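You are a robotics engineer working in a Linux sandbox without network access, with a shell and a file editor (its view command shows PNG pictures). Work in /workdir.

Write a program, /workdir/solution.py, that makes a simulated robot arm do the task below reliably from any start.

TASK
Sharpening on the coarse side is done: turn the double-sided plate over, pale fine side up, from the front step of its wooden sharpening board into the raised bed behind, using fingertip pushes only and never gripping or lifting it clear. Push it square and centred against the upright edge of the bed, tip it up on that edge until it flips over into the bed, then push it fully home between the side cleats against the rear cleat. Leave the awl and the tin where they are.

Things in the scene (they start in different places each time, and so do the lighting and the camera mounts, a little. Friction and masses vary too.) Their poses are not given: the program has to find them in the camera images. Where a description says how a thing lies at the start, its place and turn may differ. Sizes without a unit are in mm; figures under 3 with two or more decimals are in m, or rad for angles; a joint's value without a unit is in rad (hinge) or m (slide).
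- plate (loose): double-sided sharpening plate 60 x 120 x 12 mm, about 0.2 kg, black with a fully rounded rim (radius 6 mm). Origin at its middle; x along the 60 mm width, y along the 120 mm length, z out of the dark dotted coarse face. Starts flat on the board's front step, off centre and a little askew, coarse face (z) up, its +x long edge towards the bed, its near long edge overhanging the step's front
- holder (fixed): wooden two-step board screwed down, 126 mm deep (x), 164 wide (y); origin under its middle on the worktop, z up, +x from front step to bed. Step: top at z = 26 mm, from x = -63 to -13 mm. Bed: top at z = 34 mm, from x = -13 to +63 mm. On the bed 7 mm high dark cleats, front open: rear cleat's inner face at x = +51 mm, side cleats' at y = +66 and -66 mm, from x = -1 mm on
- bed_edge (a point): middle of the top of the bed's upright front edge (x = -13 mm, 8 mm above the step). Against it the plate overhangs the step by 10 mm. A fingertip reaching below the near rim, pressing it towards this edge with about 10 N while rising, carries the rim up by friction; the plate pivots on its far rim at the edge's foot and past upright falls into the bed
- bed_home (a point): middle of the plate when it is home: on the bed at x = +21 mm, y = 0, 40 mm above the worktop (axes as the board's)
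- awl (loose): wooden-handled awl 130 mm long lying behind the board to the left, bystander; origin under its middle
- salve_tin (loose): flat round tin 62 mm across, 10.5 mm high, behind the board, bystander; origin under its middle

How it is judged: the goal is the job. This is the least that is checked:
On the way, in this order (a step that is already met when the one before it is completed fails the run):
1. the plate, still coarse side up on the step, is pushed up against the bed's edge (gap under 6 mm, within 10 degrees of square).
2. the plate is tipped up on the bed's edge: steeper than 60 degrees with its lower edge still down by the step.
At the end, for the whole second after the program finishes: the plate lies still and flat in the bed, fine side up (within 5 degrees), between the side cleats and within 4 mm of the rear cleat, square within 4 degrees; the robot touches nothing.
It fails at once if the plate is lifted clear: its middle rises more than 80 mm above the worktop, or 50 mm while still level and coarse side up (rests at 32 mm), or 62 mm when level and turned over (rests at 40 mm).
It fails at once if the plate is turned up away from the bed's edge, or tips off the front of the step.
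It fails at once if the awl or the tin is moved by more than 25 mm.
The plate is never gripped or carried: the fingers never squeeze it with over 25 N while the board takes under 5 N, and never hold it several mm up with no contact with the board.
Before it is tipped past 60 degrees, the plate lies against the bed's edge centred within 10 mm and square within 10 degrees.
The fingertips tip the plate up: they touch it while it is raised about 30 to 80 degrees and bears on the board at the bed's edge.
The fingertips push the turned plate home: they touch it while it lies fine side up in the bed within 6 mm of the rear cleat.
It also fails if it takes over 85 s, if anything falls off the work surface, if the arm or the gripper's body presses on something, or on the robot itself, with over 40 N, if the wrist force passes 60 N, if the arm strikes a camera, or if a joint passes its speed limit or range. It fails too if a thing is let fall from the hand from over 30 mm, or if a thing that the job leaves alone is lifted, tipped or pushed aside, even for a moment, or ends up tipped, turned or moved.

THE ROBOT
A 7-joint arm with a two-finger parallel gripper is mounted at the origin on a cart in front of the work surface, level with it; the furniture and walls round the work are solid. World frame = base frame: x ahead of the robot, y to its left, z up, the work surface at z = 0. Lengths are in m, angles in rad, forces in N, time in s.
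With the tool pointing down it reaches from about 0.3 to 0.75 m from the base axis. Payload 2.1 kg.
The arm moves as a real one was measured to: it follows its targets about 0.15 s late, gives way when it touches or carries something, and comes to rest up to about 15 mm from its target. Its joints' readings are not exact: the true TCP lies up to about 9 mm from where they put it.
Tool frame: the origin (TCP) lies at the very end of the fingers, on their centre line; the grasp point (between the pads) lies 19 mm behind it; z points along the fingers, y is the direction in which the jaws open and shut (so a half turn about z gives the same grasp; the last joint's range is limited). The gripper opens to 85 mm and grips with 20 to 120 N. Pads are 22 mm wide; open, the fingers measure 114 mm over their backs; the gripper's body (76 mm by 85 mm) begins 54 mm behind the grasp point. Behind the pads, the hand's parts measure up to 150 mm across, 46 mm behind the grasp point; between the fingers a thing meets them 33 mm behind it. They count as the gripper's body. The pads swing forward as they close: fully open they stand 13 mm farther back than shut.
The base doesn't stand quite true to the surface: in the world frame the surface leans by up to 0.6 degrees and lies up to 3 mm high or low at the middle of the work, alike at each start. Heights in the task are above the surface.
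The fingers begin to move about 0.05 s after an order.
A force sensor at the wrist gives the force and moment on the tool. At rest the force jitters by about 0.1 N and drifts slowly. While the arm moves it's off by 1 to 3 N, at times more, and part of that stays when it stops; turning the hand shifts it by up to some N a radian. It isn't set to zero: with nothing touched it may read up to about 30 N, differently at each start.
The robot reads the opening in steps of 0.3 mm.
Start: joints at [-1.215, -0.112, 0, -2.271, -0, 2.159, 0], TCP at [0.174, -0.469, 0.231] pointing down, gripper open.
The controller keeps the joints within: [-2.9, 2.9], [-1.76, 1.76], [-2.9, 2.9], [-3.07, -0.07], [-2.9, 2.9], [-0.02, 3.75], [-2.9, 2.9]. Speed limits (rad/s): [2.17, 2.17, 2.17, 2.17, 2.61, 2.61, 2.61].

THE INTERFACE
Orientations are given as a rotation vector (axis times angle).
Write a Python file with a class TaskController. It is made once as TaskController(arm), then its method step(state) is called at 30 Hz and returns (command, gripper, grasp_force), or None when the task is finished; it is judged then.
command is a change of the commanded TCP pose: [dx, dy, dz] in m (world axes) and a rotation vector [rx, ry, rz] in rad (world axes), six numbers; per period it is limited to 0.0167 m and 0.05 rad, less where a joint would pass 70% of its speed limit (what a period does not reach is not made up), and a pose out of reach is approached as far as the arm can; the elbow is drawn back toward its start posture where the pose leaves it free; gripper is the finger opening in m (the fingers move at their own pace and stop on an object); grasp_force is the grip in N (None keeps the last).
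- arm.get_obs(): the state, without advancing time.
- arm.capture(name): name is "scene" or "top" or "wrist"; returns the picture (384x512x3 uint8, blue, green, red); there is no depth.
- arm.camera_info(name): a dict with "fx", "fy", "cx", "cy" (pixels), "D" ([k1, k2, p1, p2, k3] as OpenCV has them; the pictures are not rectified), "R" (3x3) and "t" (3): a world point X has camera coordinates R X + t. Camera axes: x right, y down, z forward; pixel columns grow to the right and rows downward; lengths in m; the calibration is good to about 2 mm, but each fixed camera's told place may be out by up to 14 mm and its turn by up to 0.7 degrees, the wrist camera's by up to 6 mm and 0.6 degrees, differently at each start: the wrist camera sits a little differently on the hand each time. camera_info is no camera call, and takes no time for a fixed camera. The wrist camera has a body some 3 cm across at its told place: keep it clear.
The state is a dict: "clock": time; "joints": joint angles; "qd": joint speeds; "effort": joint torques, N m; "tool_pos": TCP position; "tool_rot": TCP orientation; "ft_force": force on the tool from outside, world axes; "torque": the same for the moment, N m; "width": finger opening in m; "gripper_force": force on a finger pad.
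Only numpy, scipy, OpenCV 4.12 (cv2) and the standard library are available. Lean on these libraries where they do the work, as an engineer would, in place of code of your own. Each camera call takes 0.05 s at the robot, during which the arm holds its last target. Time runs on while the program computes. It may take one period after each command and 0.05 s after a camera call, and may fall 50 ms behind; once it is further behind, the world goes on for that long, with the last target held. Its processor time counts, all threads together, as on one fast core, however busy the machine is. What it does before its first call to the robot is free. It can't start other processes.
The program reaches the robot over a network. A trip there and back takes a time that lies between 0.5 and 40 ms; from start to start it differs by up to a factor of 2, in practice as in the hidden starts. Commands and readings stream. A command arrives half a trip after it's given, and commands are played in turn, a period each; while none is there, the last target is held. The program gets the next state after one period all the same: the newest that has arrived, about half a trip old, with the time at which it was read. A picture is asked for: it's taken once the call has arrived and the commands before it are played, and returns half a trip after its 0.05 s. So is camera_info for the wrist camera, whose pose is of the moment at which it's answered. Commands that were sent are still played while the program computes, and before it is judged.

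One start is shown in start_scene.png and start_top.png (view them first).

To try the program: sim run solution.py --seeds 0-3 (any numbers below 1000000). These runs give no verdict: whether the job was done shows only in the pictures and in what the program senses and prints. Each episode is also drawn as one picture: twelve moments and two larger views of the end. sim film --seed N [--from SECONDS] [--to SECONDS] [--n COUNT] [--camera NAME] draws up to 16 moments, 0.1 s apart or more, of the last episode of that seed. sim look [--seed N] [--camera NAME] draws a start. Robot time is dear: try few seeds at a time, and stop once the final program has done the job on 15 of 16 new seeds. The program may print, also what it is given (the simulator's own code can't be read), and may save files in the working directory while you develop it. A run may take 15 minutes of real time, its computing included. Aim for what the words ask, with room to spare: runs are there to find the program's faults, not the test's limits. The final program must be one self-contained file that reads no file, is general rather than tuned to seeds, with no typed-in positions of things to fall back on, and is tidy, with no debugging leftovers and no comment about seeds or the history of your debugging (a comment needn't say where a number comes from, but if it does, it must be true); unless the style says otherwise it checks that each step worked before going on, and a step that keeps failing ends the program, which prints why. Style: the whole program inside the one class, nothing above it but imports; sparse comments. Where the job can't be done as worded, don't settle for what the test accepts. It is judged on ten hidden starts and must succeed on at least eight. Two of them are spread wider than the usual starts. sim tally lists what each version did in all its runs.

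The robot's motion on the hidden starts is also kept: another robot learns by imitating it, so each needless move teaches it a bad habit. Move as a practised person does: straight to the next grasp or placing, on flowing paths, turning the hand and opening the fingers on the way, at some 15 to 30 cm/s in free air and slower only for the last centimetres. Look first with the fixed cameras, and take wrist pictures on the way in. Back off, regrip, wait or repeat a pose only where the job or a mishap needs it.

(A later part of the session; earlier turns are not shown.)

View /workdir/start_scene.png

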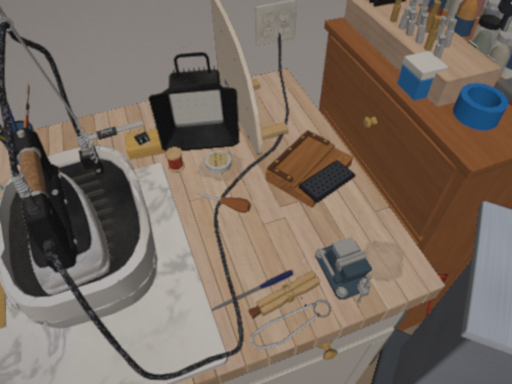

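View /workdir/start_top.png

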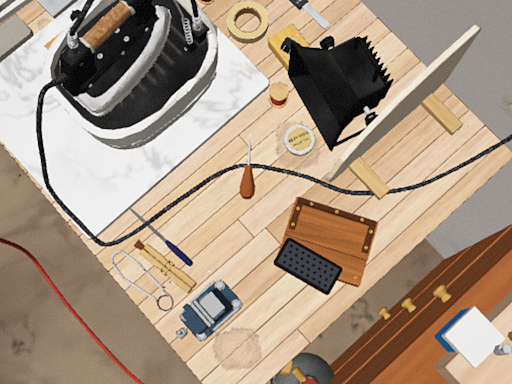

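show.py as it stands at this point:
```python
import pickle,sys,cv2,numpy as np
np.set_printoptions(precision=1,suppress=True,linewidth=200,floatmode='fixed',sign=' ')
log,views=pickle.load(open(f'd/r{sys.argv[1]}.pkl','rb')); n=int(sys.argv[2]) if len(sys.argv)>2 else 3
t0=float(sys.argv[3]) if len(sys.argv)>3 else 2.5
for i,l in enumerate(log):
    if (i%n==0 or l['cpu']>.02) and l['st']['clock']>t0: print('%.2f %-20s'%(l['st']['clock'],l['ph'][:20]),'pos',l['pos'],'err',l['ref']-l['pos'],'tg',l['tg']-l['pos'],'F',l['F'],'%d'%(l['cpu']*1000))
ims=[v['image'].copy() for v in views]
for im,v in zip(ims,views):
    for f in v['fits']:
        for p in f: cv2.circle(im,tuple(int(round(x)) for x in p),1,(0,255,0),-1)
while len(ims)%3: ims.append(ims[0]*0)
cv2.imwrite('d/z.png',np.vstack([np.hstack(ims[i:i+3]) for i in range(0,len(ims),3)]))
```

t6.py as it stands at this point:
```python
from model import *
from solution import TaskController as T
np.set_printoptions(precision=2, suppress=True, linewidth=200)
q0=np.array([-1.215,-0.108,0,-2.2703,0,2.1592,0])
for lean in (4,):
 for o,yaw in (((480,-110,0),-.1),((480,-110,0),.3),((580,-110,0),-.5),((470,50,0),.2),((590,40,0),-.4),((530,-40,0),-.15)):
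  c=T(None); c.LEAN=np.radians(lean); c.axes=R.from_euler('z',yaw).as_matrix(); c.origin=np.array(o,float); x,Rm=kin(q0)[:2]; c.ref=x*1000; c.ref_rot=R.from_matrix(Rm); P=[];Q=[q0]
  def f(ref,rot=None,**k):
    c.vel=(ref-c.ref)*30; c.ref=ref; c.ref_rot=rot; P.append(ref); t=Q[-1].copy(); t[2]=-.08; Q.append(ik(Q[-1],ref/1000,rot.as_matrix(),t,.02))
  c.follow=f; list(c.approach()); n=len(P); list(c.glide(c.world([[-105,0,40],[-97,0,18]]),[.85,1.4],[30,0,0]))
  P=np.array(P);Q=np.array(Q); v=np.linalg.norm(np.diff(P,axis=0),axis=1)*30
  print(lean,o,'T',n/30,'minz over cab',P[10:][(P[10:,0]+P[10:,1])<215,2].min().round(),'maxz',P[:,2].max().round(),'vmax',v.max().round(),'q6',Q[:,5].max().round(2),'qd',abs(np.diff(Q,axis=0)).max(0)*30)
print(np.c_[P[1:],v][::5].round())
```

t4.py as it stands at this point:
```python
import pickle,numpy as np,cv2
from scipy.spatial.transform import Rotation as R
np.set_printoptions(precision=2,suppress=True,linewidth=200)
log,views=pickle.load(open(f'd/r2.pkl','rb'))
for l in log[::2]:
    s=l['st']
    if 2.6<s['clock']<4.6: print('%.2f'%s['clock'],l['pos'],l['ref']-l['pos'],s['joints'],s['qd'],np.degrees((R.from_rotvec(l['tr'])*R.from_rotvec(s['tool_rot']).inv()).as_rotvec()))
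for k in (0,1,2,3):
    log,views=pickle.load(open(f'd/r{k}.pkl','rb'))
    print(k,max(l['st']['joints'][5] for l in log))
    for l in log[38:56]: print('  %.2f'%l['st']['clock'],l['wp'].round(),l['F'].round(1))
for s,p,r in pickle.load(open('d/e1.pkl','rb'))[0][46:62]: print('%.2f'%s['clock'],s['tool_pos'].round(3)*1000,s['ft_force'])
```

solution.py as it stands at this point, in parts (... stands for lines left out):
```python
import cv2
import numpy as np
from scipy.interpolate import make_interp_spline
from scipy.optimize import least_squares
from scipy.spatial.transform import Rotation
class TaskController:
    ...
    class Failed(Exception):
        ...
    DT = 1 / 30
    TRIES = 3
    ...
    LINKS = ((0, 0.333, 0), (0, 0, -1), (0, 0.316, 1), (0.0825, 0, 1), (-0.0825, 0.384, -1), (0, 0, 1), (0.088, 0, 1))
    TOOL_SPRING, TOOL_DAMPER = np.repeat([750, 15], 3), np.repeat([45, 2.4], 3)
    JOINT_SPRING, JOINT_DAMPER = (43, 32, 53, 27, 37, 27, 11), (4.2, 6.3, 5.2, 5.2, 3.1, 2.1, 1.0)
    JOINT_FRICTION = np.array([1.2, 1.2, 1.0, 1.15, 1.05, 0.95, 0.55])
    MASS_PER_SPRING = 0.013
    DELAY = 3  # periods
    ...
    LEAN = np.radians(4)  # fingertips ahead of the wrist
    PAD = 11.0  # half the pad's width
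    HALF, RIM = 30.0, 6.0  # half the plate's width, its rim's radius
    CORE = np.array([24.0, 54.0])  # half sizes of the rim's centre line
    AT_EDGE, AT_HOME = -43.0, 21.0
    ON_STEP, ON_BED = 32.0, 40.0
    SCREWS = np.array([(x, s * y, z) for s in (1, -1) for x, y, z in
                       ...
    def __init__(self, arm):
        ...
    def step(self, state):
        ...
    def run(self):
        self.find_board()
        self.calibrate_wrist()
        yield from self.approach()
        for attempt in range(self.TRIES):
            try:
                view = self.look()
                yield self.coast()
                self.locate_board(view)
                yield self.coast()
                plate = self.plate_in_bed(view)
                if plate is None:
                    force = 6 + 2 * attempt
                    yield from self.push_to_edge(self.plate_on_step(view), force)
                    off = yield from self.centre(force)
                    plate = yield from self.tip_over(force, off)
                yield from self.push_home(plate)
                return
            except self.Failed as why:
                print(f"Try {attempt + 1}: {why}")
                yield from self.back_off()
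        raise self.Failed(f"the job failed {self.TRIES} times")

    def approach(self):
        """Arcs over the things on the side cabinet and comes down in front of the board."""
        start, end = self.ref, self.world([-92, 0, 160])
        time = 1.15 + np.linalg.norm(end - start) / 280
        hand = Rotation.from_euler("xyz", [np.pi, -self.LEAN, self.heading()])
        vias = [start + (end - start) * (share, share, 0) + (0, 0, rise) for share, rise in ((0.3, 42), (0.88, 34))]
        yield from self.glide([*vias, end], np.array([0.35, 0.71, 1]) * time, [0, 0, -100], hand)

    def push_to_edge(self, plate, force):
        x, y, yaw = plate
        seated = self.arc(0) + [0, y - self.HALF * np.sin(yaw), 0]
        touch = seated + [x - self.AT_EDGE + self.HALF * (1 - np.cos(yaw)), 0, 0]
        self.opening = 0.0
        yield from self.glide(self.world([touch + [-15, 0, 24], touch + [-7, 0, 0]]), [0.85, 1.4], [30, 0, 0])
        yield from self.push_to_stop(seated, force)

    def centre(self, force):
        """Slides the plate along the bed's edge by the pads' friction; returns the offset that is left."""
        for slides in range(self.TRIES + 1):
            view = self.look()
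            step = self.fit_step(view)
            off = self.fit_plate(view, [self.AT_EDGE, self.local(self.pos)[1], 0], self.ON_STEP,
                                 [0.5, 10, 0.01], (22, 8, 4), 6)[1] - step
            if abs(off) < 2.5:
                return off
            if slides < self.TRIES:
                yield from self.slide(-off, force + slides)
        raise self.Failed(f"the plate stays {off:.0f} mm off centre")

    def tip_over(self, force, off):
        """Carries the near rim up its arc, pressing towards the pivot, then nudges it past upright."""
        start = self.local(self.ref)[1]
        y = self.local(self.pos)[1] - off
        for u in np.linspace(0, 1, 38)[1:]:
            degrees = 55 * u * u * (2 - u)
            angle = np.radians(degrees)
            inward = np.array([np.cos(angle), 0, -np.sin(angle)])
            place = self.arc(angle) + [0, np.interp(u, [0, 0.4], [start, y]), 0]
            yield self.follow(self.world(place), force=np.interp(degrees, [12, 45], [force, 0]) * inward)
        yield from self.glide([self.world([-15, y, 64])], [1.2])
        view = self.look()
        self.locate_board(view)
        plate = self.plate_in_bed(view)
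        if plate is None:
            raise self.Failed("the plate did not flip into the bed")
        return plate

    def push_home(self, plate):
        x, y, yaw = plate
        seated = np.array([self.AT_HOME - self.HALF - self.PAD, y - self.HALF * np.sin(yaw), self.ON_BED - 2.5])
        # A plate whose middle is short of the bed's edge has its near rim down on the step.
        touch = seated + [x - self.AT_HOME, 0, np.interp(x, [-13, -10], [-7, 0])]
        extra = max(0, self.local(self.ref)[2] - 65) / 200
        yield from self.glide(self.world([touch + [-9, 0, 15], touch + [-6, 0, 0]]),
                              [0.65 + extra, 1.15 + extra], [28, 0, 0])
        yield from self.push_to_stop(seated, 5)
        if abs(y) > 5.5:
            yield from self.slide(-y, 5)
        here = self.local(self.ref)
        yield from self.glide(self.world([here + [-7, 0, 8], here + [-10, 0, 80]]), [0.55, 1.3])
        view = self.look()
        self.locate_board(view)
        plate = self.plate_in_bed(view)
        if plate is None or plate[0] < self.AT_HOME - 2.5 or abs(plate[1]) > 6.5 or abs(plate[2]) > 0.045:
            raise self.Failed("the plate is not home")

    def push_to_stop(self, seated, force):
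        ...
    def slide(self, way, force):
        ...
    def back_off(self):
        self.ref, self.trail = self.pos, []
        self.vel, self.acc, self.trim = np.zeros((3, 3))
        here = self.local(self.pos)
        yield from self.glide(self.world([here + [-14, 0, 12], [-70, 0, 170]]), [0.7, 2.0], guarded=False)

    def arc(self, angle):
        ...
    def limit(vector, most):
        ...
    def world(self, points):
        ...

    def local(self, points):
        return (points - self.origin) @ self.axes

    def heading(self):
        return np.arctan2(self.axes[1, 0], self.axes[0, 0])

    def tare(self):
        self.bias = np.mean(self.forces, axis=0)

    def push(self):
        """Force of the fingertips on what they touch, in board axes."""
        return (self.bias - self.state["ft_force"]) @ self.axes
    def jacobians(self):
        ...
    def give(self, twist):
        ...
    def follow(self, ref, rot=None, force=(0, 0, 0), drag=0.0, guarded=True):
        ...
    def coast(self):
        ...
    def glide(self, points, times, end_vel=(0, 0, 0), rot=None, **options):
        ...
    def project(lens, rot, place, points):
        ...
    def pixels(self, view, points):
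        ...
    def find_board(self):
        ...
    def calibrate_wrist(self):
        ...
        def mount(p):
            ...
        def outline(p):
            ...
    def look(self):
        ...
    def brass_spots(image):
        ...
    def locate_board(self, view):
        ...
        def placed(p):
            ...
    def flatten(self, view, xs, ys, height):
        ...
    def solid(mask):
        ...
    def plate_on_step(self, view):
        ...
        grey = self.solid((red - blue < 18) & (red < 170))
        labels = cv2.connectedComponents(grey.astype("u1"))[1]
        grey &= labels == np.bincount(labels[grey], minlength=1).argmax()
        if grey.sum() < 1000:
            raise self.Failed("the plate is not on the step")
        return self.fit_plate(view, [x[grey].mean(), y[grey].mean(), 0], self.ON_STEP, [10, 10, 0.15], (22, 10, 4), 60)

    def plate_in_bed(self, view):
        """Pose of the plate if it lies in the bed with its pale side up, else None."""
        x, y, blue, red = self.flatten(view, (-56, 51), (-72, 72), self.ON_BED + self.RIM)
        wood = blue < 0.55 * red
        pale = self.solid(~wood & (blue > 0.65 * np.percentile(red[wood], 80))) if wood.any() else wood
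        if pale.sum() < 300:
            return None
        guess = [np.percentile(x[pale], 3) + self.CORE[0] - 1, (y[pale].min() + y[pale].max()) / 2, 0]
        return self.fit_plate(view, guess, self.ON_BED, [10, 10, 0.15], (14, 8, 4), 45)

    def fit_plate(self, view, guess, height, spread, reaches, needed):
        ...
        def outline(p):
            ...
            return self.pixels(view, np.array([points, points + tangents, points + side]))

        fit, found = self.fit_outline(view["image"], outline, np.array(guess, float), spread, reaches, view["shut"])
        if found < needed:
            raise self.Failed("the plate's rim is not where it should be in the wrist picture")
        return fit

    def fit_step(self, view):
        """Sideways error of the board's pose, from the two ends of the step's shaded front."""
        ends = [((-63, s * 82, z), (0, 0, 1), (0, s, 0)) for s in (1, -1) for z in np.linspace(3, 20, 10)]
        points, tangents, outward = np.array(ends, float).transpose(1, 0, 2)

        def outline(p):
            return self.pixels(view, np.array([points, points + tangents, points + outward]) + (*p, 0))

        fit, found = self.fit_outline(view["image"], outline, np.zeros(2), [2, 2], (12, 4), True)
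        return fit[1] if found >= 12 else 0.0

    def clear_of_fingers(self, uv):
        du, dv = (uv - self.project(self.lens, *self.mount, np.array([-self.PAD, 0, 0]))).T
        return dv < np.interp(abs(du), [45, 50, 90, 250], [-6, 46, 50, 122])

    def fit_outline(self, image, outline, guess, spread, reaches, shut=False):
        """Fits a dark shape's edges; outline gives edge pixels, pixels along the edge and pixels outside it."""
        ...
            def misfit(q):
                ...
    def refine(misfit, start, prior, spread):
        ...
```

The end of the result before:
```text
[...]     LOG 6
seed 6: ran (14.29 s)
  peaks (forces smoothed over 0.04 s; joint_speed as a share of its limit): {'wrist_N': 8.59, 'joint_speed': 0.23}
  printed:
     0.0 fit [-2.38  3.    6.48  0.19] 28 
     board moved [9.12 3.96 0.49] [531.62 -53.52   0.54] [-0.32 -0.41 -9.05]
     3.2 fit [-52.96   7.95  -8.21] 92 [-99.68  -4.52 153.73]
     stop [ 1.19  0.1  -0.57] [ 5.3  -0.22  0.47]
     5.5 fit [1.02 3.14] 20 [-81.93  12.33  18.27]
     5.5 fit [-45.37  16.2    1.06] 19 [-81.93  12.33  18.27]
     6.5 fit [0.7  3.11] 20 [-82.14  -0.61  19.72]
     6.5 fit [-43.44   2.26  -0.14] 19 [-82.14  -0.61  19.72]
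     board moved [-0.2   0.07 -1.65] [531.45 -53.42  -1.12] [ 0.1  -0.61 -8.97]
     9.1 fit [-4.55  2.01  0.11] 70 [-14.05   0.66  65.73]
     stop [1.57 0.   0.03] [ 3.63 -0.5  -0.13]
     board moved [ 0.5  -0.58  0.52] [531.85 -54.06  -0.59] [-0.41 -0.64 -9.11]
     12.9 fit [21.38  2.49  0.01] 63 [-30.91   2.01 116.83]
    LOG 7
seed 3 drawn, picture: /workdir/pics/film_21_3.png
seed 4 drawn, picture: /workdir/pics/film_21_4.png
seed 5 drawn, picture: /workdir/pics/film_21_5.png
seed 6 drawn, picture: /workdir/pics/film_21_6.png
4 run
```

```bash
cd /workdir; for k in 4 5 7; do python3 show.py $k 3 4 > d/s$k.txt; cp d/z.png d/z$k.png; done; python3 -c "
import cv2,numpy as np
a=[cv2.imread(f'd/z{k}.png') for k in (4,5,7)]
cv2.imwrite('d/z.png',np.vstack([np.hstack([x[:384],x[384:,(512 if i==2 else 0):][:,:512]]) for i,x in enumerate(a)]))"; cat d/s5.txt
```

View /workdir/d/z.png

```text
4.05 push_to_edge/glide   pos [-112.8    2.6   85.0] err [ 1.2 -0.4 -0.5] tg [  9.0   1.6 -30.6] F [-1.9  0.5  1.2] 1
4.15 push_to_edge/glide   pos [-111.7    1.8   70.3] err [ 0.9 -0.8 -0.1] tg [  8.0   1.6 -27.5] F [-1.9  1.4  0.2] 0
4.25 push_to_edge/glide   pos [-111.2    0.7   57.0] err [ 1.1 -0.6 -0.4] tg [  9.4   3.0 -23.8] F [-2.2  0.9  1.1] 0
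4.35 push_to_edge/glide   pos [-111.2   -0.2   45.2] err [ 1.5 -0.4 -0.6] tg [ 12.7   4.6 -19.5] F [-2.0  0.7  0.8] 1
4.45 push_to_edge/glide   pos [-110.5   -0.2   35.5] err [ 1.2 -0.8 -0.8] tg [ 12.8   4.1 -15.0] F [-1.5  1.2  0.5] 0
4.55 push_to_edge/glide   pos [-107.5    0.8   28.6] err [-1.3 -1.9 -1.3] tg [ 10.2   2.1 -11.3] F [-2.1 -0.1  0.7] 0
4.65 push_to_edge/glide   pos [-105.0    1.2   22.9] err [-2.8 -2.1 -0.5] tg [ 8.9  0.9 -6.8] F [-2.9  0.2  0.2] 0
4.75 push_to_edge/glide   pos [-103.8    0.6   18.5] err [-2.2 -1.4  1.3] tg [ 6.9  1.7 -2.0] F [-2.6  0.6 -0.1] 0
4.85 push_to_edge/push_to pos [-102.8    0.2   16.5] err [-0.8 -0.8  2.4] tg [ 5.8 -0.2 -0.0] F [ 0.1  0.1  0.1] 0
4.95 push_to_edge/push_to pos [-100.3    0.8   17.0] err [-0.3 -1.5  1.8] tg [ 6.8 -2.2 -0.8] F [ 0.6 -0.6  0.2] 1
5.05 push_to_edge/push_to pos [-97.3   0.2  18.2] err [-0.2 -0.9  0.6] tg [ 6.6 -0.3 -2.2] F [ 0.3 -1.1  0.4] 0
5.15 push_to_edge/push_to pos [-94.3  -1.6  18.6] err [-0.1  0.9  0.2] tg [ 6.3  2.4 -2.7] F [ 1.2 -1.1 -0.1] 0
5.25 push_to_edge/push_to pos [-92.1  -2.0  18.3] err [ 0.8  1.4  0.5] tg [ 6.8  3.2 -2.0] F [ 1.1  0.0 -0.7] 1
5.35 push_to_edge/push_to pos [-90.3  -1.2  18.0] err [ 1.9  0.5  0.8] tg [ 7.4  2.1 -1.3] F [ 2.4  0.8 -1.1] 1
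5.45 push_to_edge/push_to pos [-88.4  -0.8  18.0] err [ 2.4  0.1  0.8] tg [ 7.7  1.6 -1.1] F [ 2.2  0.4 -0.2] 0
5.55 push_to_edge/push_to pos [-85.8  -0.8  18.2] err [ 1.7  0.1  0.6] tg [ 4.5  2.0  0.8] F [ 1.4  0.1  0.4] 1
5.65 push_to_edge/push_to pos [-83.3  -1.0  18.2] err [ 0.2  0.3  0.7] tg [ 11.4   3.1   3.4] F [ 1.5 -0.0 -0.3] 0
5.75 push_to_edge/push_to pos [-82.3  -1.0  18.3] err [-0.8  0.3  0.5] tg [ 12.7   3.4   4.4] F [ 3.4  0.4  0.6] 0
5.78 tip_over             pos [-82.2  -1.0  18.3] err [-0.9  0.3  0.5] tg [ 11.7   4.5   5.9] F [ 4.9  0.3  0.5] 35
5.93 tip_over             pos [-82.1  -1.0  18.3] err [-1.0  0.3  0.5] tg [  7.6   2.2  11.3] F [ 7.1  0.7 -1.4] 0
6.03 tip_over             pos [-82.1  -0.9  18.4] err [-1.1  0.6  1.1] tg [  6.6   2.4  14.4] F [ 7.2  1.6 -0.6] 0
6.13 tip_over             pos [-82.1  -0.8  19.2] err [-1.0  1.0  2.2] tg [  6.7   2.9  17.6] F [ 6.2  1.0  2.0] 0
6.23 tip_over             pos [-82.0  -0.6  21.5] err [-0.9  1.2  2.7] tg [  8.0   3.6  19.5] F [ 6.4  1.3  1.7] 0
6.33 tip_over             pos [-81.8  -0.1  25.6] err [-0.8  1.1  2.3] tg [  9.2   3.8  19.6] F [ 6.9  1.5  1.2] 0
6.43 tip_over             pos [-80.9   0.5  31.0] err [-0.8  1.0  1.3] tg [  8.4   3.2  18.1] F [ 6.9  1.6  1.1] 0
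6.53 tip_over             pos [-79.6   0.9  36.8] err [-0.9  0.6  0.2] tg [  7.3   2.9  15.9] F [ 5.4  0.7  0.1] 0
6.63 tip_over             pos [-77.7   1.2  42.3] err [-1.0  0.2 -0.2] tg [  6.1   2.5  14.2] F [ 4.3  1.0 -0.2] 0
6.73 tip_over             pos [-75.6   1.5  47.0] err [-0.8 -0.1  0.0] tg [  5.1   2.1  13.5] F [ 3.8 -0.0 -0.1] 0
6.83 tip_over             pos [-73.3   1.7  51.2] err [-0.3 -0.3  0.6] tg [  4.6   1.8  13.4] F [ 2.4  0.2  0.2] 1
6.93 tip_over             pos [-70.7   1.9  55.1] err [ 0.1 -0.5  0.9] tg [  4.6   1.6  13.1] F [ 1.4 -0.5 -0.0] 0
7.03 tip_over             pos [-67.4   2.1  59.2] err [ 0.1 -0.6  0.6] tg [  4.1   1.4  11.6] F [ 0.8  0.1  0.9] 0
7.13 tip_over/glide       pos [-63.9   2.2  63.1] err [-0.2 -0.8 -0.1] tg [  4.1   1.2  10.0] F [ 0.4  0.1  0.9] 1
7.23 tip_over/glide       pos [-60.9   2.3  66.1] err [-0.0 -0.9 -0.4] tg [ 8.9  2.3  3.2] F [ 0.8  0.1  0.7] 1
7.33 tip_over/glide       pos [-57.9   2.2  68.8] err [ 0.5 -0.8 -0.8] tg [ 12.0   2.4   0.8] F [ 0.4 -0.6  0.5] 1
7.43 tip_over/glide       pos [-53.9   2.1  71.3] err [ 0.9 -0.7 -1.7] tg [14.5  2.6 -2.6] F [ 1.9 -0.3 -0.8] 0
7.53 tip_over/glide       pos [-48.7   2.1  73.0] err [ 1.1 -0.7 -2.7] tg [15.9  2.5 -5.8] F [ 1.5 -0.4 -1.2] 1
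7.63 tip_over/glide       pos [-42.1   2.2  73.1] err [ 0.4 -0.8 -2.8] tg [15.1  2.2 -7.6] F [ 1.1 -0.8 -0.8] 0
7.73 tip_over/glide       pos [-35.1   2.1  71.1] err [-0.2 -0.7 -1.6] tg [13.2  1.9 -6.6] F [ 0.2 -0.0 -0.5] 0
7.83 tip_over/glide       pos [-28.6   1.9  68.1] err [-0.7 -0.5  0.1] tg [10.2  2.2 -3.9] F [-0.2 -0.3  0.5] 0
7.93 tip_over/glide       pos [-22.8   1.8  65.6] err [-1.1 -0.4  1.3] tg [ 6.7  2.0 -1.3] F [ 0.3 -0.8  0.4] 0
8.03 tip_over/glide       pos [-18.4   1.9  64.3] err [-1.3 -0.5  1.3] tg [ 3.1  1.6  0.2] F [-0.1 -0.6 -0.1] 0
8.13 tip_over/glide       pos [-15.5   2.0  64.1] err [-1.3 -0.6  0.6] tg [ 0.3  1.2  0.4] F [-0.1 -0.1  0.4] 2
8.23 tip_over/glide       pos [-14.3   1.9  64.4] err [-1.0 -0.5 -0.2] tg [-0.9  1.2 -0.1] F [-0.1 -0.4  0.0] 2
8.30 push_home/glide      pos [-13.7   2.2  66.7] err [-0.8 -0.4 -0.4] tg [-0.8  1.3 -0.4] F [ 0.2 -0.5  0.0] 64
8.42 push_home/glide      pos [-13.8   2.1  66.7] err [-0.8 -0.2 -0.4] tg [-2.9  1.2  0.1] F [ 0.3 -0.4  0.1] 1
8.52 push_home/glide      pos [-13.8   2.0  66.6] err [-0.9 -0.2 -0.4] tg [-11.2   1.2   3.0] F [ 0.4 -0.5  0.1] 2
8.62 push_home/glide      pos [-14.9   2.1  66.1] err [-1.9 -0.2 -0.1] tg [-20.0   1.0   2.5] F [-0.8 -0.0  0.1] 1
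8.72 push_home/glide      pos [-20.8   2.1  63.7] err [-1.4 -0.3  1.5] tg [-23.3   0.7   3.4] F [-0.3 -0.7  0.1] 0
8.82 push_home/glide      pos [-30.5   2.1  61.2] err [ 0.1 -0.2  2.3] tg [-20.9   0.7   2.9] F [-0.1 -0.6  0.3] 0
8.92 push_home/glide      pos [-40.9   2.4  59.8] err [ 0.9 -0.6  1.0] tg [-15.0  -0.6  -0.8] F [ 0.2 -0.9  0.5] 0
9.02 push_home/glide      pos [-49.7   2.3  58.6] err [ 0.6 -0.4 -1.6] tg [-7.3 -2.8 -6.1] F [ 0.0 -0.3 -0.0] 0
9.12 push_home/glide      pos [-56.1   1.4  55.8] err [ 0.2  0.5 -3.5] tg [  2.1   0.1 -14.9] F [ 0.2  0.3 -1.0] 1
9.22 push_home/glide      pos [-59.8  -0.3  51.6] err [ 0.3  2.2 -4.3] tg [  8.7   4.0 -15.2] F [ 0.6  0.1 -0.9] 1
9.32 push_home/glide      pos [-60.6   0.1  45.8] err [ 0.6  1.8 -3.0] tg [ 14.6   5.1 -11.3] F [-0.1 -0.5 -0.4] 0
9.42 push_home/glide      pos [-59.7   1.5  39.5] err [ 1.5  0.4 -0.1] tg [14.9  2.4 -4.1] F [ 1.1 -0.6  0.7] 0
9.52 push_home/glide      pos [-54.8   3.1  36.3] err [-0.7 -1.2  1.5] tg [ 6.3 -2.6  0.0] F [-0.5 -0.0  0.4] 0
9.62 push_home/push_to_st pos [-49.8   4.1  35.7] err [-2.9 -2.2  1.8] tg [ 2.7 -3.7 -0.0] F [-0.6 -0.2 -0.4] 0
9.72 push_home/push_to_st pos [-48.0   2.5  36.0] err [-1.8 -0.6  1.5] tg [ 4.3 -1.6 -0.2] F [ 0.2 -0.2 -0.4] 0
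9.82 push_home/push_to_st pos [-46.7   0.5  36.6] err [-0.1  1.4  0.8] tg [ 7.1  1.4 -0.9] F [ 0.3  0.6 -0.1] 0
9.92 push_home/push_to_st pos [-45.0  -0.1  37.1] err [ 1.5  2.0  0.4] tg [ 9.8  2.6 -1.4] F [ 1.2  0.7  0.4] 1
10.02 push_home/push_to_st pos [-42.3   0.6  37.0] err [ 2.3  1.3  0.4] tg [11.3  2.1 -1.3] F [ 1.2  0.7  0.5] 0
10.12 push_home/push_to_st pos [-38.1   1.6  37.0] err [ 1.7  0.3  0.4] tg [10.5  0.8 -1.2] F [ 1.3  0.2  0.5] 2
10.22 push_home/push_to_st pos [-33.6   2.3  37.0] err [ 0.8 -0.4  0.4] tg [ 8.7 -0.0 -1.0] F [ 1.1 -0.5 -0.4] 1
10.32 push_home/push_to_st pos [-29.7   2.2  37.0] err [ 0.2 -0.3  0.5] tg [ 6.9  0.5 -0.7] F [ 1.1  0.1  0.3] 1
10.42 push_home/push_to_st pos [-26.8   2.0  37.0] err [ 0.2 -0.1  0.5] tg [ 5.8  0.9 -0.5] F [ 1.4  0.0  0.1] 0
10.52 push_home/push_to_st pos [-24.6   2.1  37.0] err [ 0.5 -0.2  0.5] tg [ 5.6  0.1 -0.3] F [ 1.2  0.3  0.4] 0
10.62 push_home/push_to_st pos [-22.9   2.4  37.0] err [ 0.7 -0.5  0.5] tg [ 5.7 -0.4 -0.1] F [ 1.3 -0.0  0.3] 0
10.72 push_home/push_to_st pos [-21.0   2.1  37.0] err [ 0.5 -0.2  0.5] tg [ 6.5  2.0  1.8] F [ 0.9  0.3  0.6] 0
10.82 push_home/push_to_st pos [-19.3   1.6  37.0] err [-0.7  0.3  0.5] tg [ 10.5   2.8   2.6] F [ 0.3  0.7  0.3] 0
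10.92 push_home/glide      pos [-18.8   1.7  37.3] err [-1.2  0.2  0.2] tg [ 3.0  2.4  0.3] F [ 4.4  0.8  1.1] 0
11.02 push_home/glide      pos [-18.9   1.7  37.1] err [-1.2  0.2  0.4] tg [ 0.8  2.9 -1.7] F [ 3.8  0.6  0.2] 1
11.12 push_home/glide      pos [-19.1   1.7  36.9] err [-1.4  0.2  0.0] tg [-3.8  1.7  1.0] F [ 1.9  1.2 -1.5] 1
11.22 push_home/glide      pos [-19.9   2.3  36.1] err [-1.7 -0.4  0.2] tg [-8.0  1.1  9.1] F [-0.0  0.0 -0.5] 0
11.32 push_home/glide      pos [-22.4   2.7  34.4] err [-1.0 -0.8  2.3] tg [-14.0  -1.9  20.5] F [ 0.4  0.1  0.9] 0
11.42 push_home/glide      pos [-24.6   3.0  36.6] err [-0.8 -1.1  3.3] tg [-13.9  -2.2  30.8] F [ 0.5 -0.1  1.1] 2
11.52 push_home/glide      pos [-25.7   2.4  44.8] err [-1.6 -0.5  2.2] tg [-15.4   0.4  36.1] F [ 0.3 -0.4  1.8] 1
11.62 push_home/glide      pos [-26.3   1.8  58.3] err [-2.4  0.1 -0.2] tg [-16.0   1.3  35.2] F [ 0.9  0.1  0.8] 2
11.72 push_home/glide      pos [-27.8   1.6  74.1] err [-1.9  0.3 -2.0] tg [-14.1   0.3  30.3] F [ 0.1 -0.8  0.3] 0
11.82 push_home/glide      pos [-29.9   1.5  89.2] err [-0.3  0.5 -2.2] tg [-6.9  1.8 23.6] F [ 0.0  0.3 -0.3] 0
11.92 push_home/glide      pos [-31.4   1.3 101.8] err [ 1.1  0.6 -1.3] tg [-3.5  2.9 15.8] F [ 0.6  0.2 -1.4] 0
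12.02 push_home/glide      pos [-31.4   1.0 110.8] err [ 1.3  0.9 -0.4] tg [-2.6  3.9  8.2] F [ 0.4  0.6 -1.1] 0
12.12 push_home/glide      pos [-30.7   1.2 115.9] err [ 0.6  0.7  0.0] tg [-3.1  4.0  4.0] F [ 0.1  0.2 -0.5] 0
12.18                      pos [-31.1   1.4 116.7] err [ 0.2  0.4 -0.2] tg [-3.6  3.5  3.9] F [-0.2 -0.1 -0.4] 38
```

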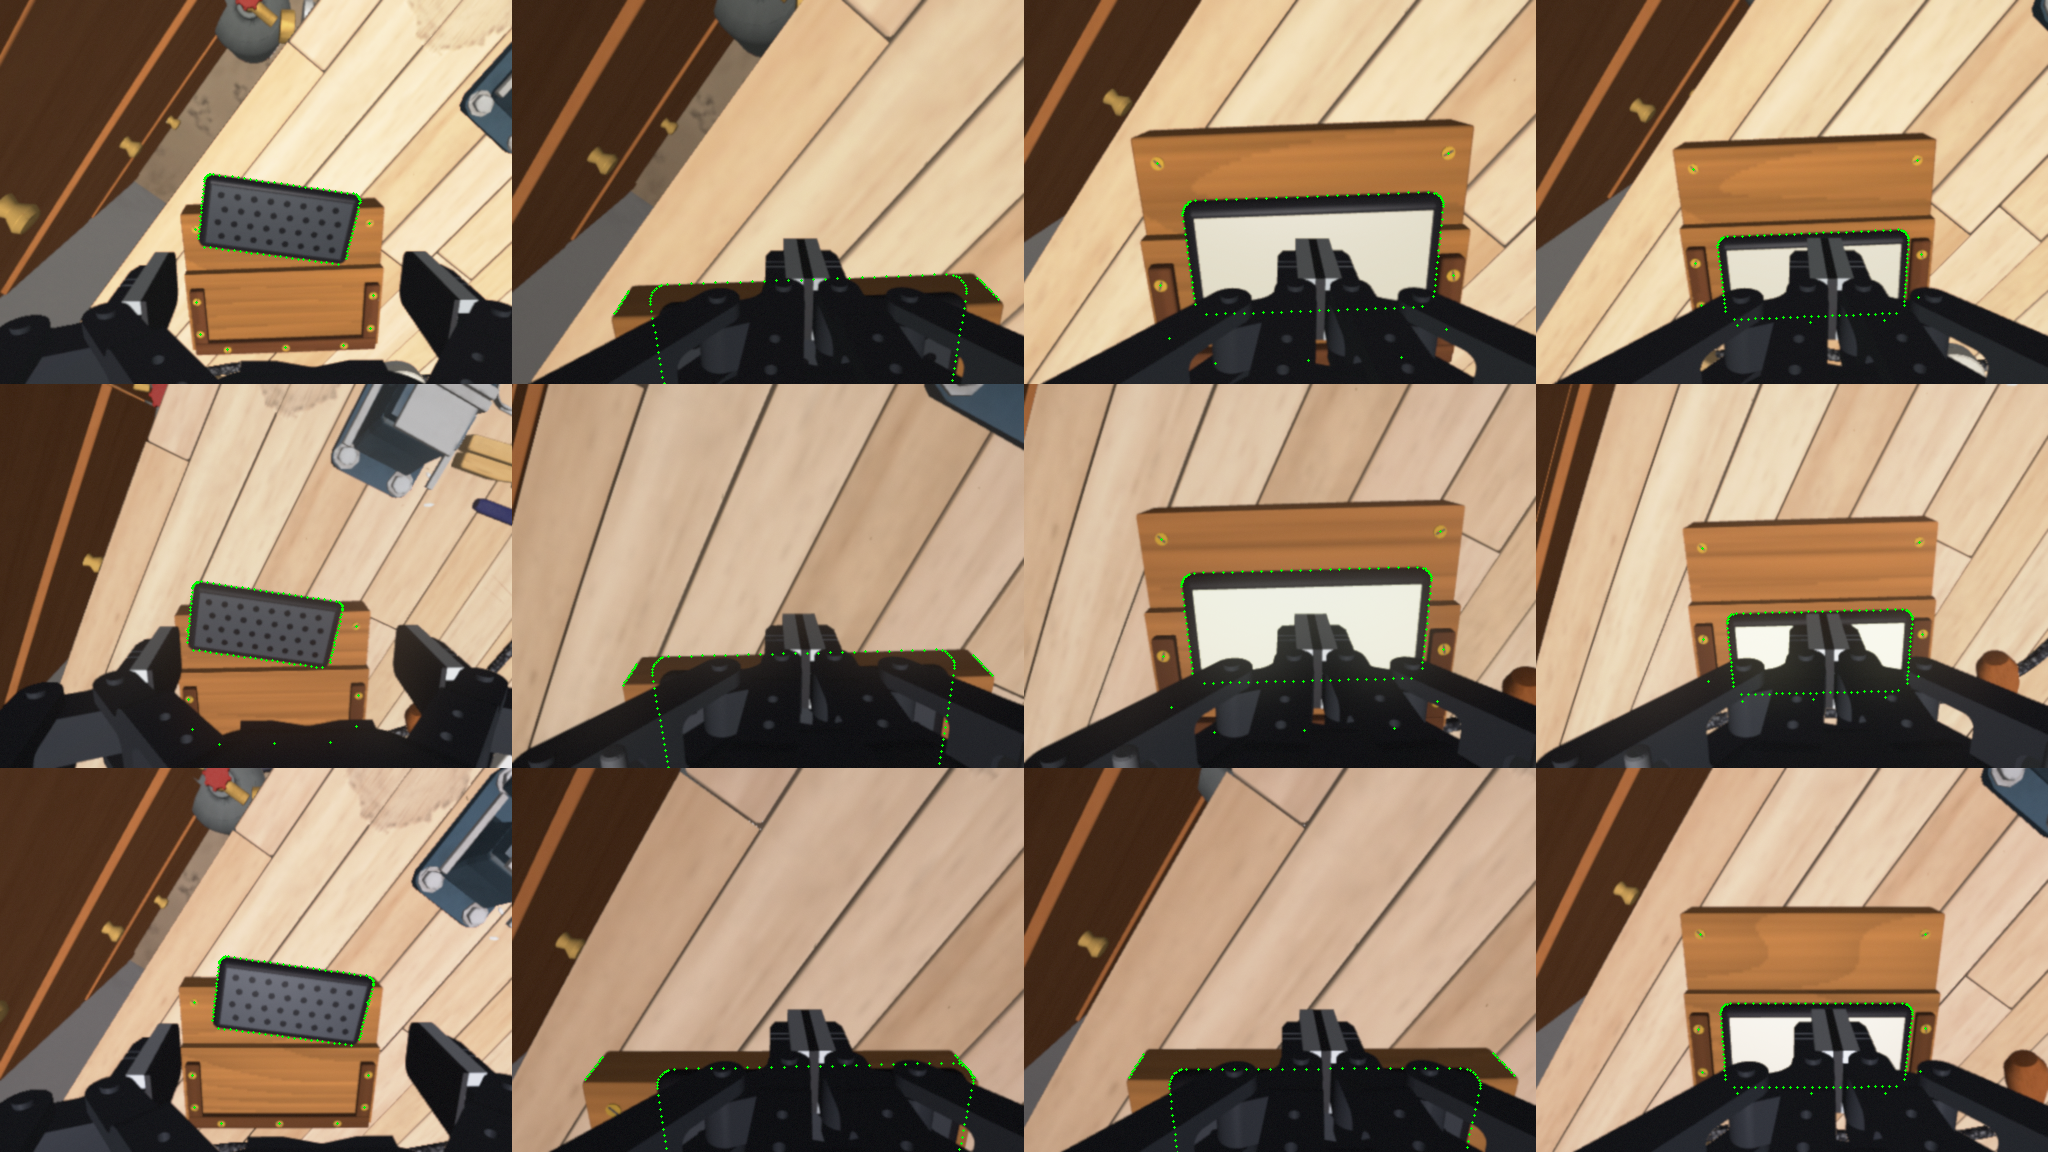

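```bash
cd /workdir; python3 - <<'E'
s=open('solution.py').read()
def rep(a,b):
    global s
    assert s.count(a)==1,a
    s=s.replace(a,b)
def between(a,b,new):
    global s
    i=s.index(a); j=s.index(b,i); s=s[:i]+new+s[j:]
rep('''                    off = yield from self.centre(force)
                    plate = yield from self.tip_over(force, off)
''','''                    off, skew = yield from self.centre(force)
                    plate = yield from self.tip_over(force, off, skew)
''')
between('    def approach(','    def push_home(','''    def approach(self):
        """Arcs over the things on the side cabinet and comes down in front of the board."""
        start, end = self.ref, self.world([-88, 0, 200])
        time = 0.95 + np.linalg.norm(end - start) / 280
        vias = [start + (end - start) * (share, share, 0) + (0, 0, rise) for share, rise in ((0.3, 38), (0.88, 36))]
        yield from self.glide([*vias, end], np.array([0.37, 0.75, 1]) * time, [0, 0, -100], self.hand())

    def push_to_edge(self, plate, force):
        x, y, yaw = plate
        seated = self.arc(0) + [0, y - self.HALF * np.sin(yaw), 0]
        touch = seated + [x - self.AT_EDGE + self.HALF * (1 - np.cos(yaw)), 0, 0]
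        self.opening = 0.0
        yield from self.glide(self.world([touch + [-15, 0, 24], touch + [-7, 0, 0]]), [1.05, 1.6], [30, 0, 0], self.hand())
        yield from self.push_to_stop(seated, force)

    def centre(self, force):
        """Slides the plate along the bed's edge by the pads' friction until it is seen to be centred."""
        for slides in range(self.TRIES + 1):
            off, skew = self.plate_at_edge(self.look())
            if abs(off) < 2.5:
                return off, skew
            if slides < self.TRIES:
                yield from self.slide(-off, force + slides)
        raise self.Failed(f"the plate stays {off:.0f} mm off centre")

    def tip_over(self, force, off, skew):
        """Carries the near rim up its arc, pressing towards the pivot, then nudges it past upright."""
        start = self.local(self.ref)[1]
        y = self.local(self.pos)[1] - off
        for u in np.linspace(0, 1, 38)[1:]:
            degrees = 55 * u * u * (2 - u)
            angle = np.radians(degrees)
            inward = np.array([np.cos(angle), 0, -np.sin(angle)])
            place = self.arc(angle) + [0, np.interp(u, [0, 0.4, 1], [start, y, y - 0.4 * skew]), 0]
            yield self.follow(self.world(place), force=np.interp(degrees, [12, 45], [force, 0]) * inward)
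        yield from self.glide([self.world([-15, y - 0.7 * skew, 64])], [1.2])
        view = self.look()
        self.locate_board(view)
        plate = self.plate_in_bed(view)
        if plate is None:
            raise self.Failed("the plate did not flip into the bed")
        return plate

''')
rep("self.PAD, y - self.HALF * np.sin(yaw), self.ON_BED - 2.5])","self.PAD, 0, self.ON_BED - 2.5])")
rep("[x - self.AT_HOME, 0, np.interp","[x - self.AT_HOME, y - self.HALF * np.sin(yaw), np.interp")
rep('''        if abs(y) > 5.5:
            yield from self.slide(-y, 5)
''','')
rep("here + [-10, 0, 80]]), [0.55, 1.3]","here + [-8, 0, 95]]), [0.55, 1.4]")
rep("[-70, 0, 170]]), [0.7, 2.0]","[-55, 0, 200]]), [0.7, 2.1]")
rep('''    def tare(self):''','''    def hand(self):
        return Rotation.from_euler("xyz", [np.pi, -self.LEAN, self.heading()])

    def tare(self):''')
rep('(14, 8, 4), 45)','(14, 8, 4), 30)')
between('    def fit_step(','    def clear_of_fingers','')
rep('''    def plate_in_bed(''','''    def plate_at_edge(self, view):
        """With the fingertips on its rim: how far off centre the plate is, and how far the board
        seems to have moved sideways, through the joints' reading errors, since it was seen from above."""
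        ends = [((-63, s * 82, z), (0, 0, 1), (0, s, 0)) for s in (1, -1) for z in np.linspace(3, 20, 10)]
        points, tangents, outward = np.array(ends, float).transpose(1, 0, 2)

        def outline(p):
            return self.pixels(view, np.array([points, points + tangents, points + outward]) + (*p, 0))

        shift, found = self.fit_outline(view["image"], outline, np.zeros(2), [2, 3], (16, 8, 4), True)
        if found < 8:
            raise self.Failed("the step's front is not in the wrist picture")
        # Clipped at the shade of the step's front, only the black rim keeps its edges.
        inside = self.pixels(view, points - 4 * outward + (*shift, 0)).astype("f4")
        shade = np.median(cv2.remap(view["image"], inside[None], None, cv2.INTER_LINEAR)[..., 2])
        view = dict(view, image=np.minimum(view["image"], int(shade)))
        guess = [self.AT_EDGE + shift[0], self.local(self.pos)[1] + shift[1], 0]
        plate = self.fit_plate(view, guess, self.ON_STEP, [0.3, 10, 0.01], (16, 8, 4), 6)
        return plate[1] - shift[1], shift[1]

    def plate_in_bed(''')
open('solution.py','w').write(s)
E
cat > t7.py <<'E'
import pickle,numpy as np,time,cv2,sys
exec(open('solution.py').read()+open('hook.py').read())
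c=TaskController(None); o=[]
for k in sys.argv[1:]:
  log,views=pickle.load(open(f'd/r{k}.pkl','rb')); print(k)
  for i,v in enumerate(views):
    if v['place'][2]>175: continue
    c.lens=v['lens'];c.mount=v['mount'];c.axes=v['axes'];c.origin=v['origin']; c.state={'clock':0}; c.pos=[l for l in log if l['st']['clock']==v['t']][0]['wp']; v['fits']=[]; c._views=[v]
    try: print(np.array(c.plate_at_edge(v)))
    except c.Failed as e: print(e)
    im=(255*(v['image']/255.)**.55).astype('u1'); im=cv2.resize(im[230:350],None,fx=2,fy=2)
    for f in v['fits']:
        for p in f: cv2.circle(im,(int(round(p[0]*2+.5)),int(round((p[1]-230)*2+.5))),1,(0,255,0),-1)
    o.append(im)
if len(o)%2:o.append(o[0]*0)
cv2.imwrite('d/z.png',np.vstack([np.hstack(o[i:i+2]) for i in range(0,len(o),2)]))
E
python3 t7.py 1 2 3 4 5 6 7; python3 t6.py | head -6
```

View /workdir/d/z.png

```text
1
 0.0 fit [1.06 2.08] 20 [-79.43  -1.    15.5 ]
 0.0 fit [-44.21  -0.07   1.16] 15 [-79.43  -1.    15.5 ]
[-2.15  2.08]
2
 0.0 fit [-0.05  1.22] 20 [-80.18   1.    16.  ]
 0.0 fit [-44.28   2.44  -0.08] 20 [-80.18   1.    16.  ]
[1.22 1.22]
3
 0.0 fit [1.56 3.49] 20 [-79.15   1.09  15.84]
 0.0 fit [-43.4    4.18   0.53] 16 [-79.15   1.09  15.84]
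[0.69 3.49]
 0.0 fit [1.45 3.46] 20 [-79.26  -4.21  15.84]
 0.0 fit [-43.49  -1.26   0.61] 16 [-79.26  -4.21  15.84]
[-4.72  3.46]
4
 0.0 fit [1.35 3.78] 20 [-81.88   1.15  18.68]
 0.0 fit [-43.1    4.2    0.41] 17 [-81.88   1.15  18.68]
[0.42 3.78]
5
 0.0 fit [1.33 2.06] 19 [-82.22  -1.03  18.34]
 0.0 fit [-44.09   0.89  -1.5 ] 18 [-82.22  -1.03  18.34]
[-1.17  2.06]
6
 0.0 fit [1.07 2.75] 20 [-82.29  -0.33  18.31]
 0.0 fit [-44.06   2.35  -0.3 ] 15 [-82.29  -0.33  18.31]
[-0.4   2.75]
7
 0.0 fit [1.03 3.17] 20 [-81.93  12.33  18.27]
 0.0 fit [-43.73  15.24  -0.43] 19 [-81.93  12.33  18.27]
[12.07  3.17]
 0.0 fit [0.69 3.11] 20 [-82.14  -0.61  19.72]
 0.0 fit [-43.42   2.29  -0.17] 19 [-82.14  -0.61  19.72]
[-0.82  3.11]
4 (480, -110, 0) T 2.466666666666667 minz over cab 235.0 maxz 288.0 vmax 298.0 q6 2.95 qd [0.47 0.7  0.21 0.3  0.36 0.87 0.29]
4 (480, -110, 0) T 2.3666666666666667 minz over cab 235.0 maxz 288.0 vmax 291.0 q6 2.91 qd [0.48 0.65 0.15 0.26 0.13 0.81 0.56]
4 (580, -110, 0) T 2.8 minz over cab 233.0 maxz 286.0 vmax 316.0 q6 2.8 qd [0.41 0.51 0.29 0.23 0.41 0.66 0.33]
4 (470, 50, 0) T 2.9 minz over cab 233.0 maxz 285.0 vmax 319.0 q6 2.97 qd [0.58 0.77 0.27 0.4  0.58 0.94 0.4 ]
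4 (590, 40, 0) T 3.2333333333333334 minz over cab 232.0 maxz 283.0 vmax 335.0 q6 2.77 qd [0.48 0.52 0.34 0.31 0.5  0.63 0.41]
4 (530, -40, 0) T 2.8 minz over cab 233.0 maxz 286.0 vmax 315.0 q6 2.9 qd [0.48 0.63 0.27 0.31 0.57 0.79 0.42]
```

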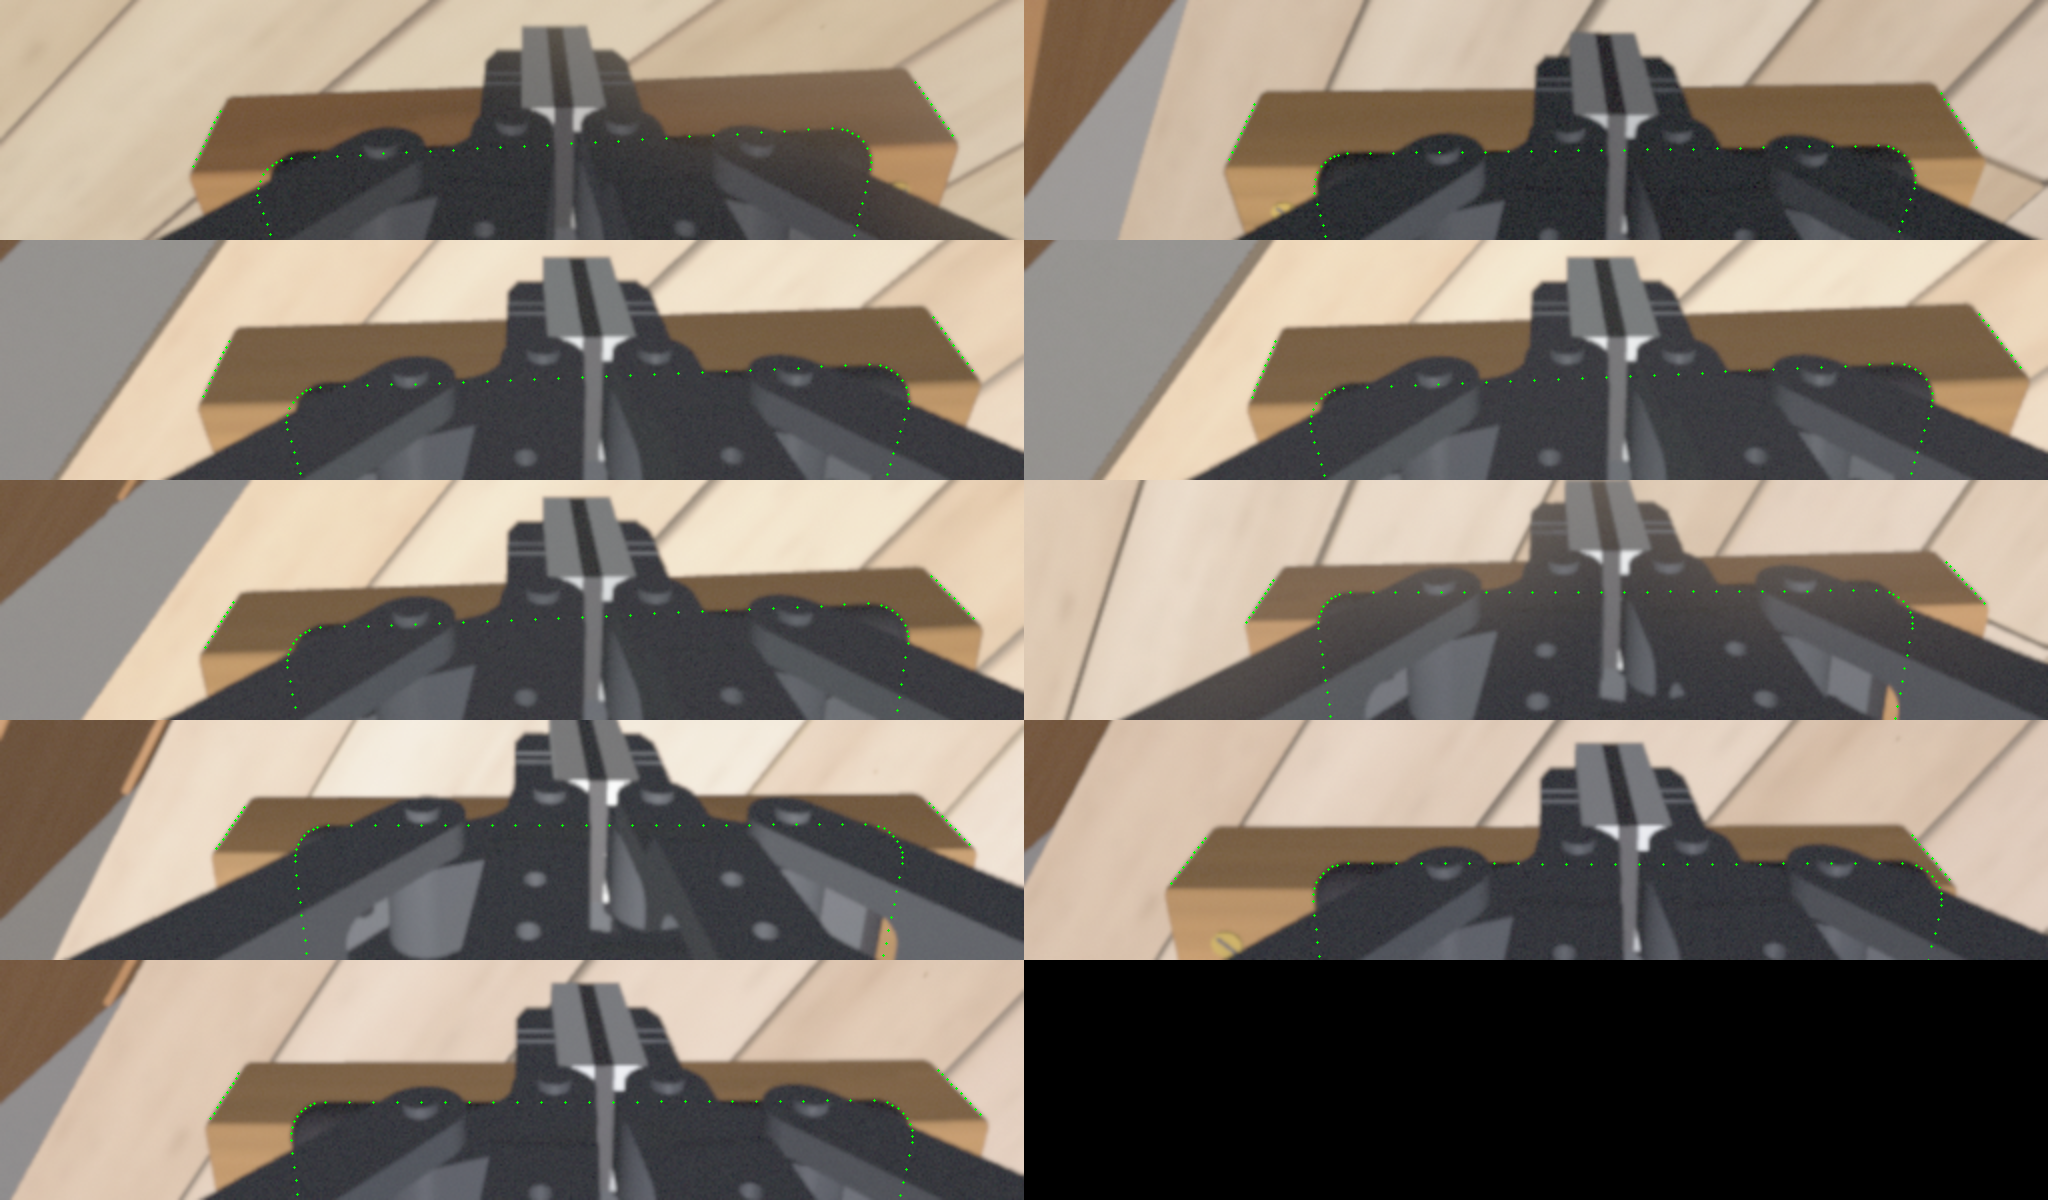

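```bash
cd /workdir; cat > t8.py <<'E'
import pickle,numpy as np,cv2
np.set_printoptions(precision=1, suppress=True, linewidth=220)
Y=np.array([0,7,9,13,15,17,20,24,28,32,36,40,45,50,55,60.])
for X in (-8,-11,-14,-18):
  Z=[]
  for k in range(1,8):
    v=[v for v in pickle.load(open(f'd/r{k}.pkl','rb'))[1]]; L=v[0]['lens']; Rm,t=v[0]['mount']
    im=np.max([cv2.GaussianBlur(w['image'][...,2],(3,3),0) for w in v[1:]],0).astype(float)
    us=np.arange(60,505); vs=[]
    for u in us:
        col=im[225:,u]; br=np.where(col>125)[0]; g=np.where(np.convolve(col<125,np.ones(10),'valid')==10)[0]; vs.append(225+g[0]-.5 if len(g) else 383)
    K=np.array([[L['fx'],0,L['cx']],[0,L['fy'],L['cy']],[0,0,1]])
    d=np.c_[cv2.undistortPoints(np.c_[us,vs].astype(float)[:,None],K,L['D'])[:,0],np.ones(len(us))]@Rm.T
    P=t+d*((X-t[0])/d[:,0])[:,None]; o=np.argsort(P[:,1]); P=P[o]
    Z.append(np.r_[np.interp(Y,P[:,1],P[:,2]),np.interp(-Y,P[:,1],P[:,2])])
  Z=np.array(Z); print(X); print(np.median(Z,0).reshape(2,-1)); print(Z.std(0).reshape(2,-1))
E
python3 t8.py
```

```text
-8
[[  7.5  -4.4  -4.5  -7.7 -36.7 -38.9 -40.6 -34.8 -34.  -35.4 -40.1 -44.9 -51.7 -58.1 -64.5 -67.9]
 [  7.5   6.8  -4.6  -8.8 -30.  -39.3 -40.4 -36.5 -34.1 -34.2 -37.7 -43.  -49.2 -55.7 -57.7 -57.7]]
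[[0.7 0.5 0.5 0.5 0.5 0.4 0.4 0.2 0.5 0.3 0.6 5.  0.6 0.6 0.6 1.7]
 [0.7 2.4 0.3 4.  0.6 0.3 0.4 0.4 0.4 0.5 0.6 0.4 0.7 0.8 2.1 2.1]]
-11
[[  0.1  -9.5 -11.9 -14.6 -42.  -44.2 -45.5 -39.5 -39.5 -42.1 -46.  -52.  -58.7 -64.5 -70.9 -71.4]
 [  0.1 -11.2 -11.2 -34.9 -42.3 -44.9 -46.  -39.9 -38.9 -41.2 -46.2 -51.4 -57.3 -62.4 -62.4 -62.4]]
[[0.5 1.5 0.7 0.8 0.7 0.7 0.6 0.2 0.2 0.2 2.  4.5 0.3 0.3 0.9 1.7]
 [0.5 0.6 0.7 0.3 1.3 0.6 0.4 0.1 0.3 0.4 0.4 0.3 0.3 1.5 2.  2. ]]
-14
[[ -7.7 -13.1 -18.7 -21.8 -47.8 -49.3 -49.7 -44.8 -44.8 -48.5 -53.3 -58.8 -65.  -71.1 -74.8 -74.8]
 [ -7.7 -18.  -18.6 -42.2 -49.9 -50.4 -48.1 -44.7 -45.  -49.4 -54.4 -58.9 -65.4 -67.  -67.  -67. ]]
[[0.3 2.5 1.1 5.5 1.  1.  1.  0.5 0.4 0.3 3.2 2.9 0.5 0.4 1.8 1.8]
 [0.3 1.  1.3 1.4 1.  0.9 0.3 0.3 0.4 0.7 0.5 0.5 1.  2.  2.  2. ]]
-18
[[-17.6 -18.5 -27.7 -31.3 -54.9 -56.3 -54.4 -51.3 -52.4 -57.4 -62.5 -67.5 -73.7 -79.3 -79.4 -79.4]
 [-17.6 -27.1 -31.4 -56.5 -57.  -56.5 -52.2 -51.8 -55.3 -60.  -65.1 -70.1 -72.4 -72.4 -72.4 -72.4]]
[[0.9 3.1 1.6 7.9 1.4 1.3 0.9 1.  0.8 1.  3.  0.9 0.9 1.4 1.9 1.9]
 [0.9 1.5 7.3 1.4 1.3 0.6 0.6 0.9 1.3 1.2 1.  1.3 2.  2.  2.  2. ]]
```

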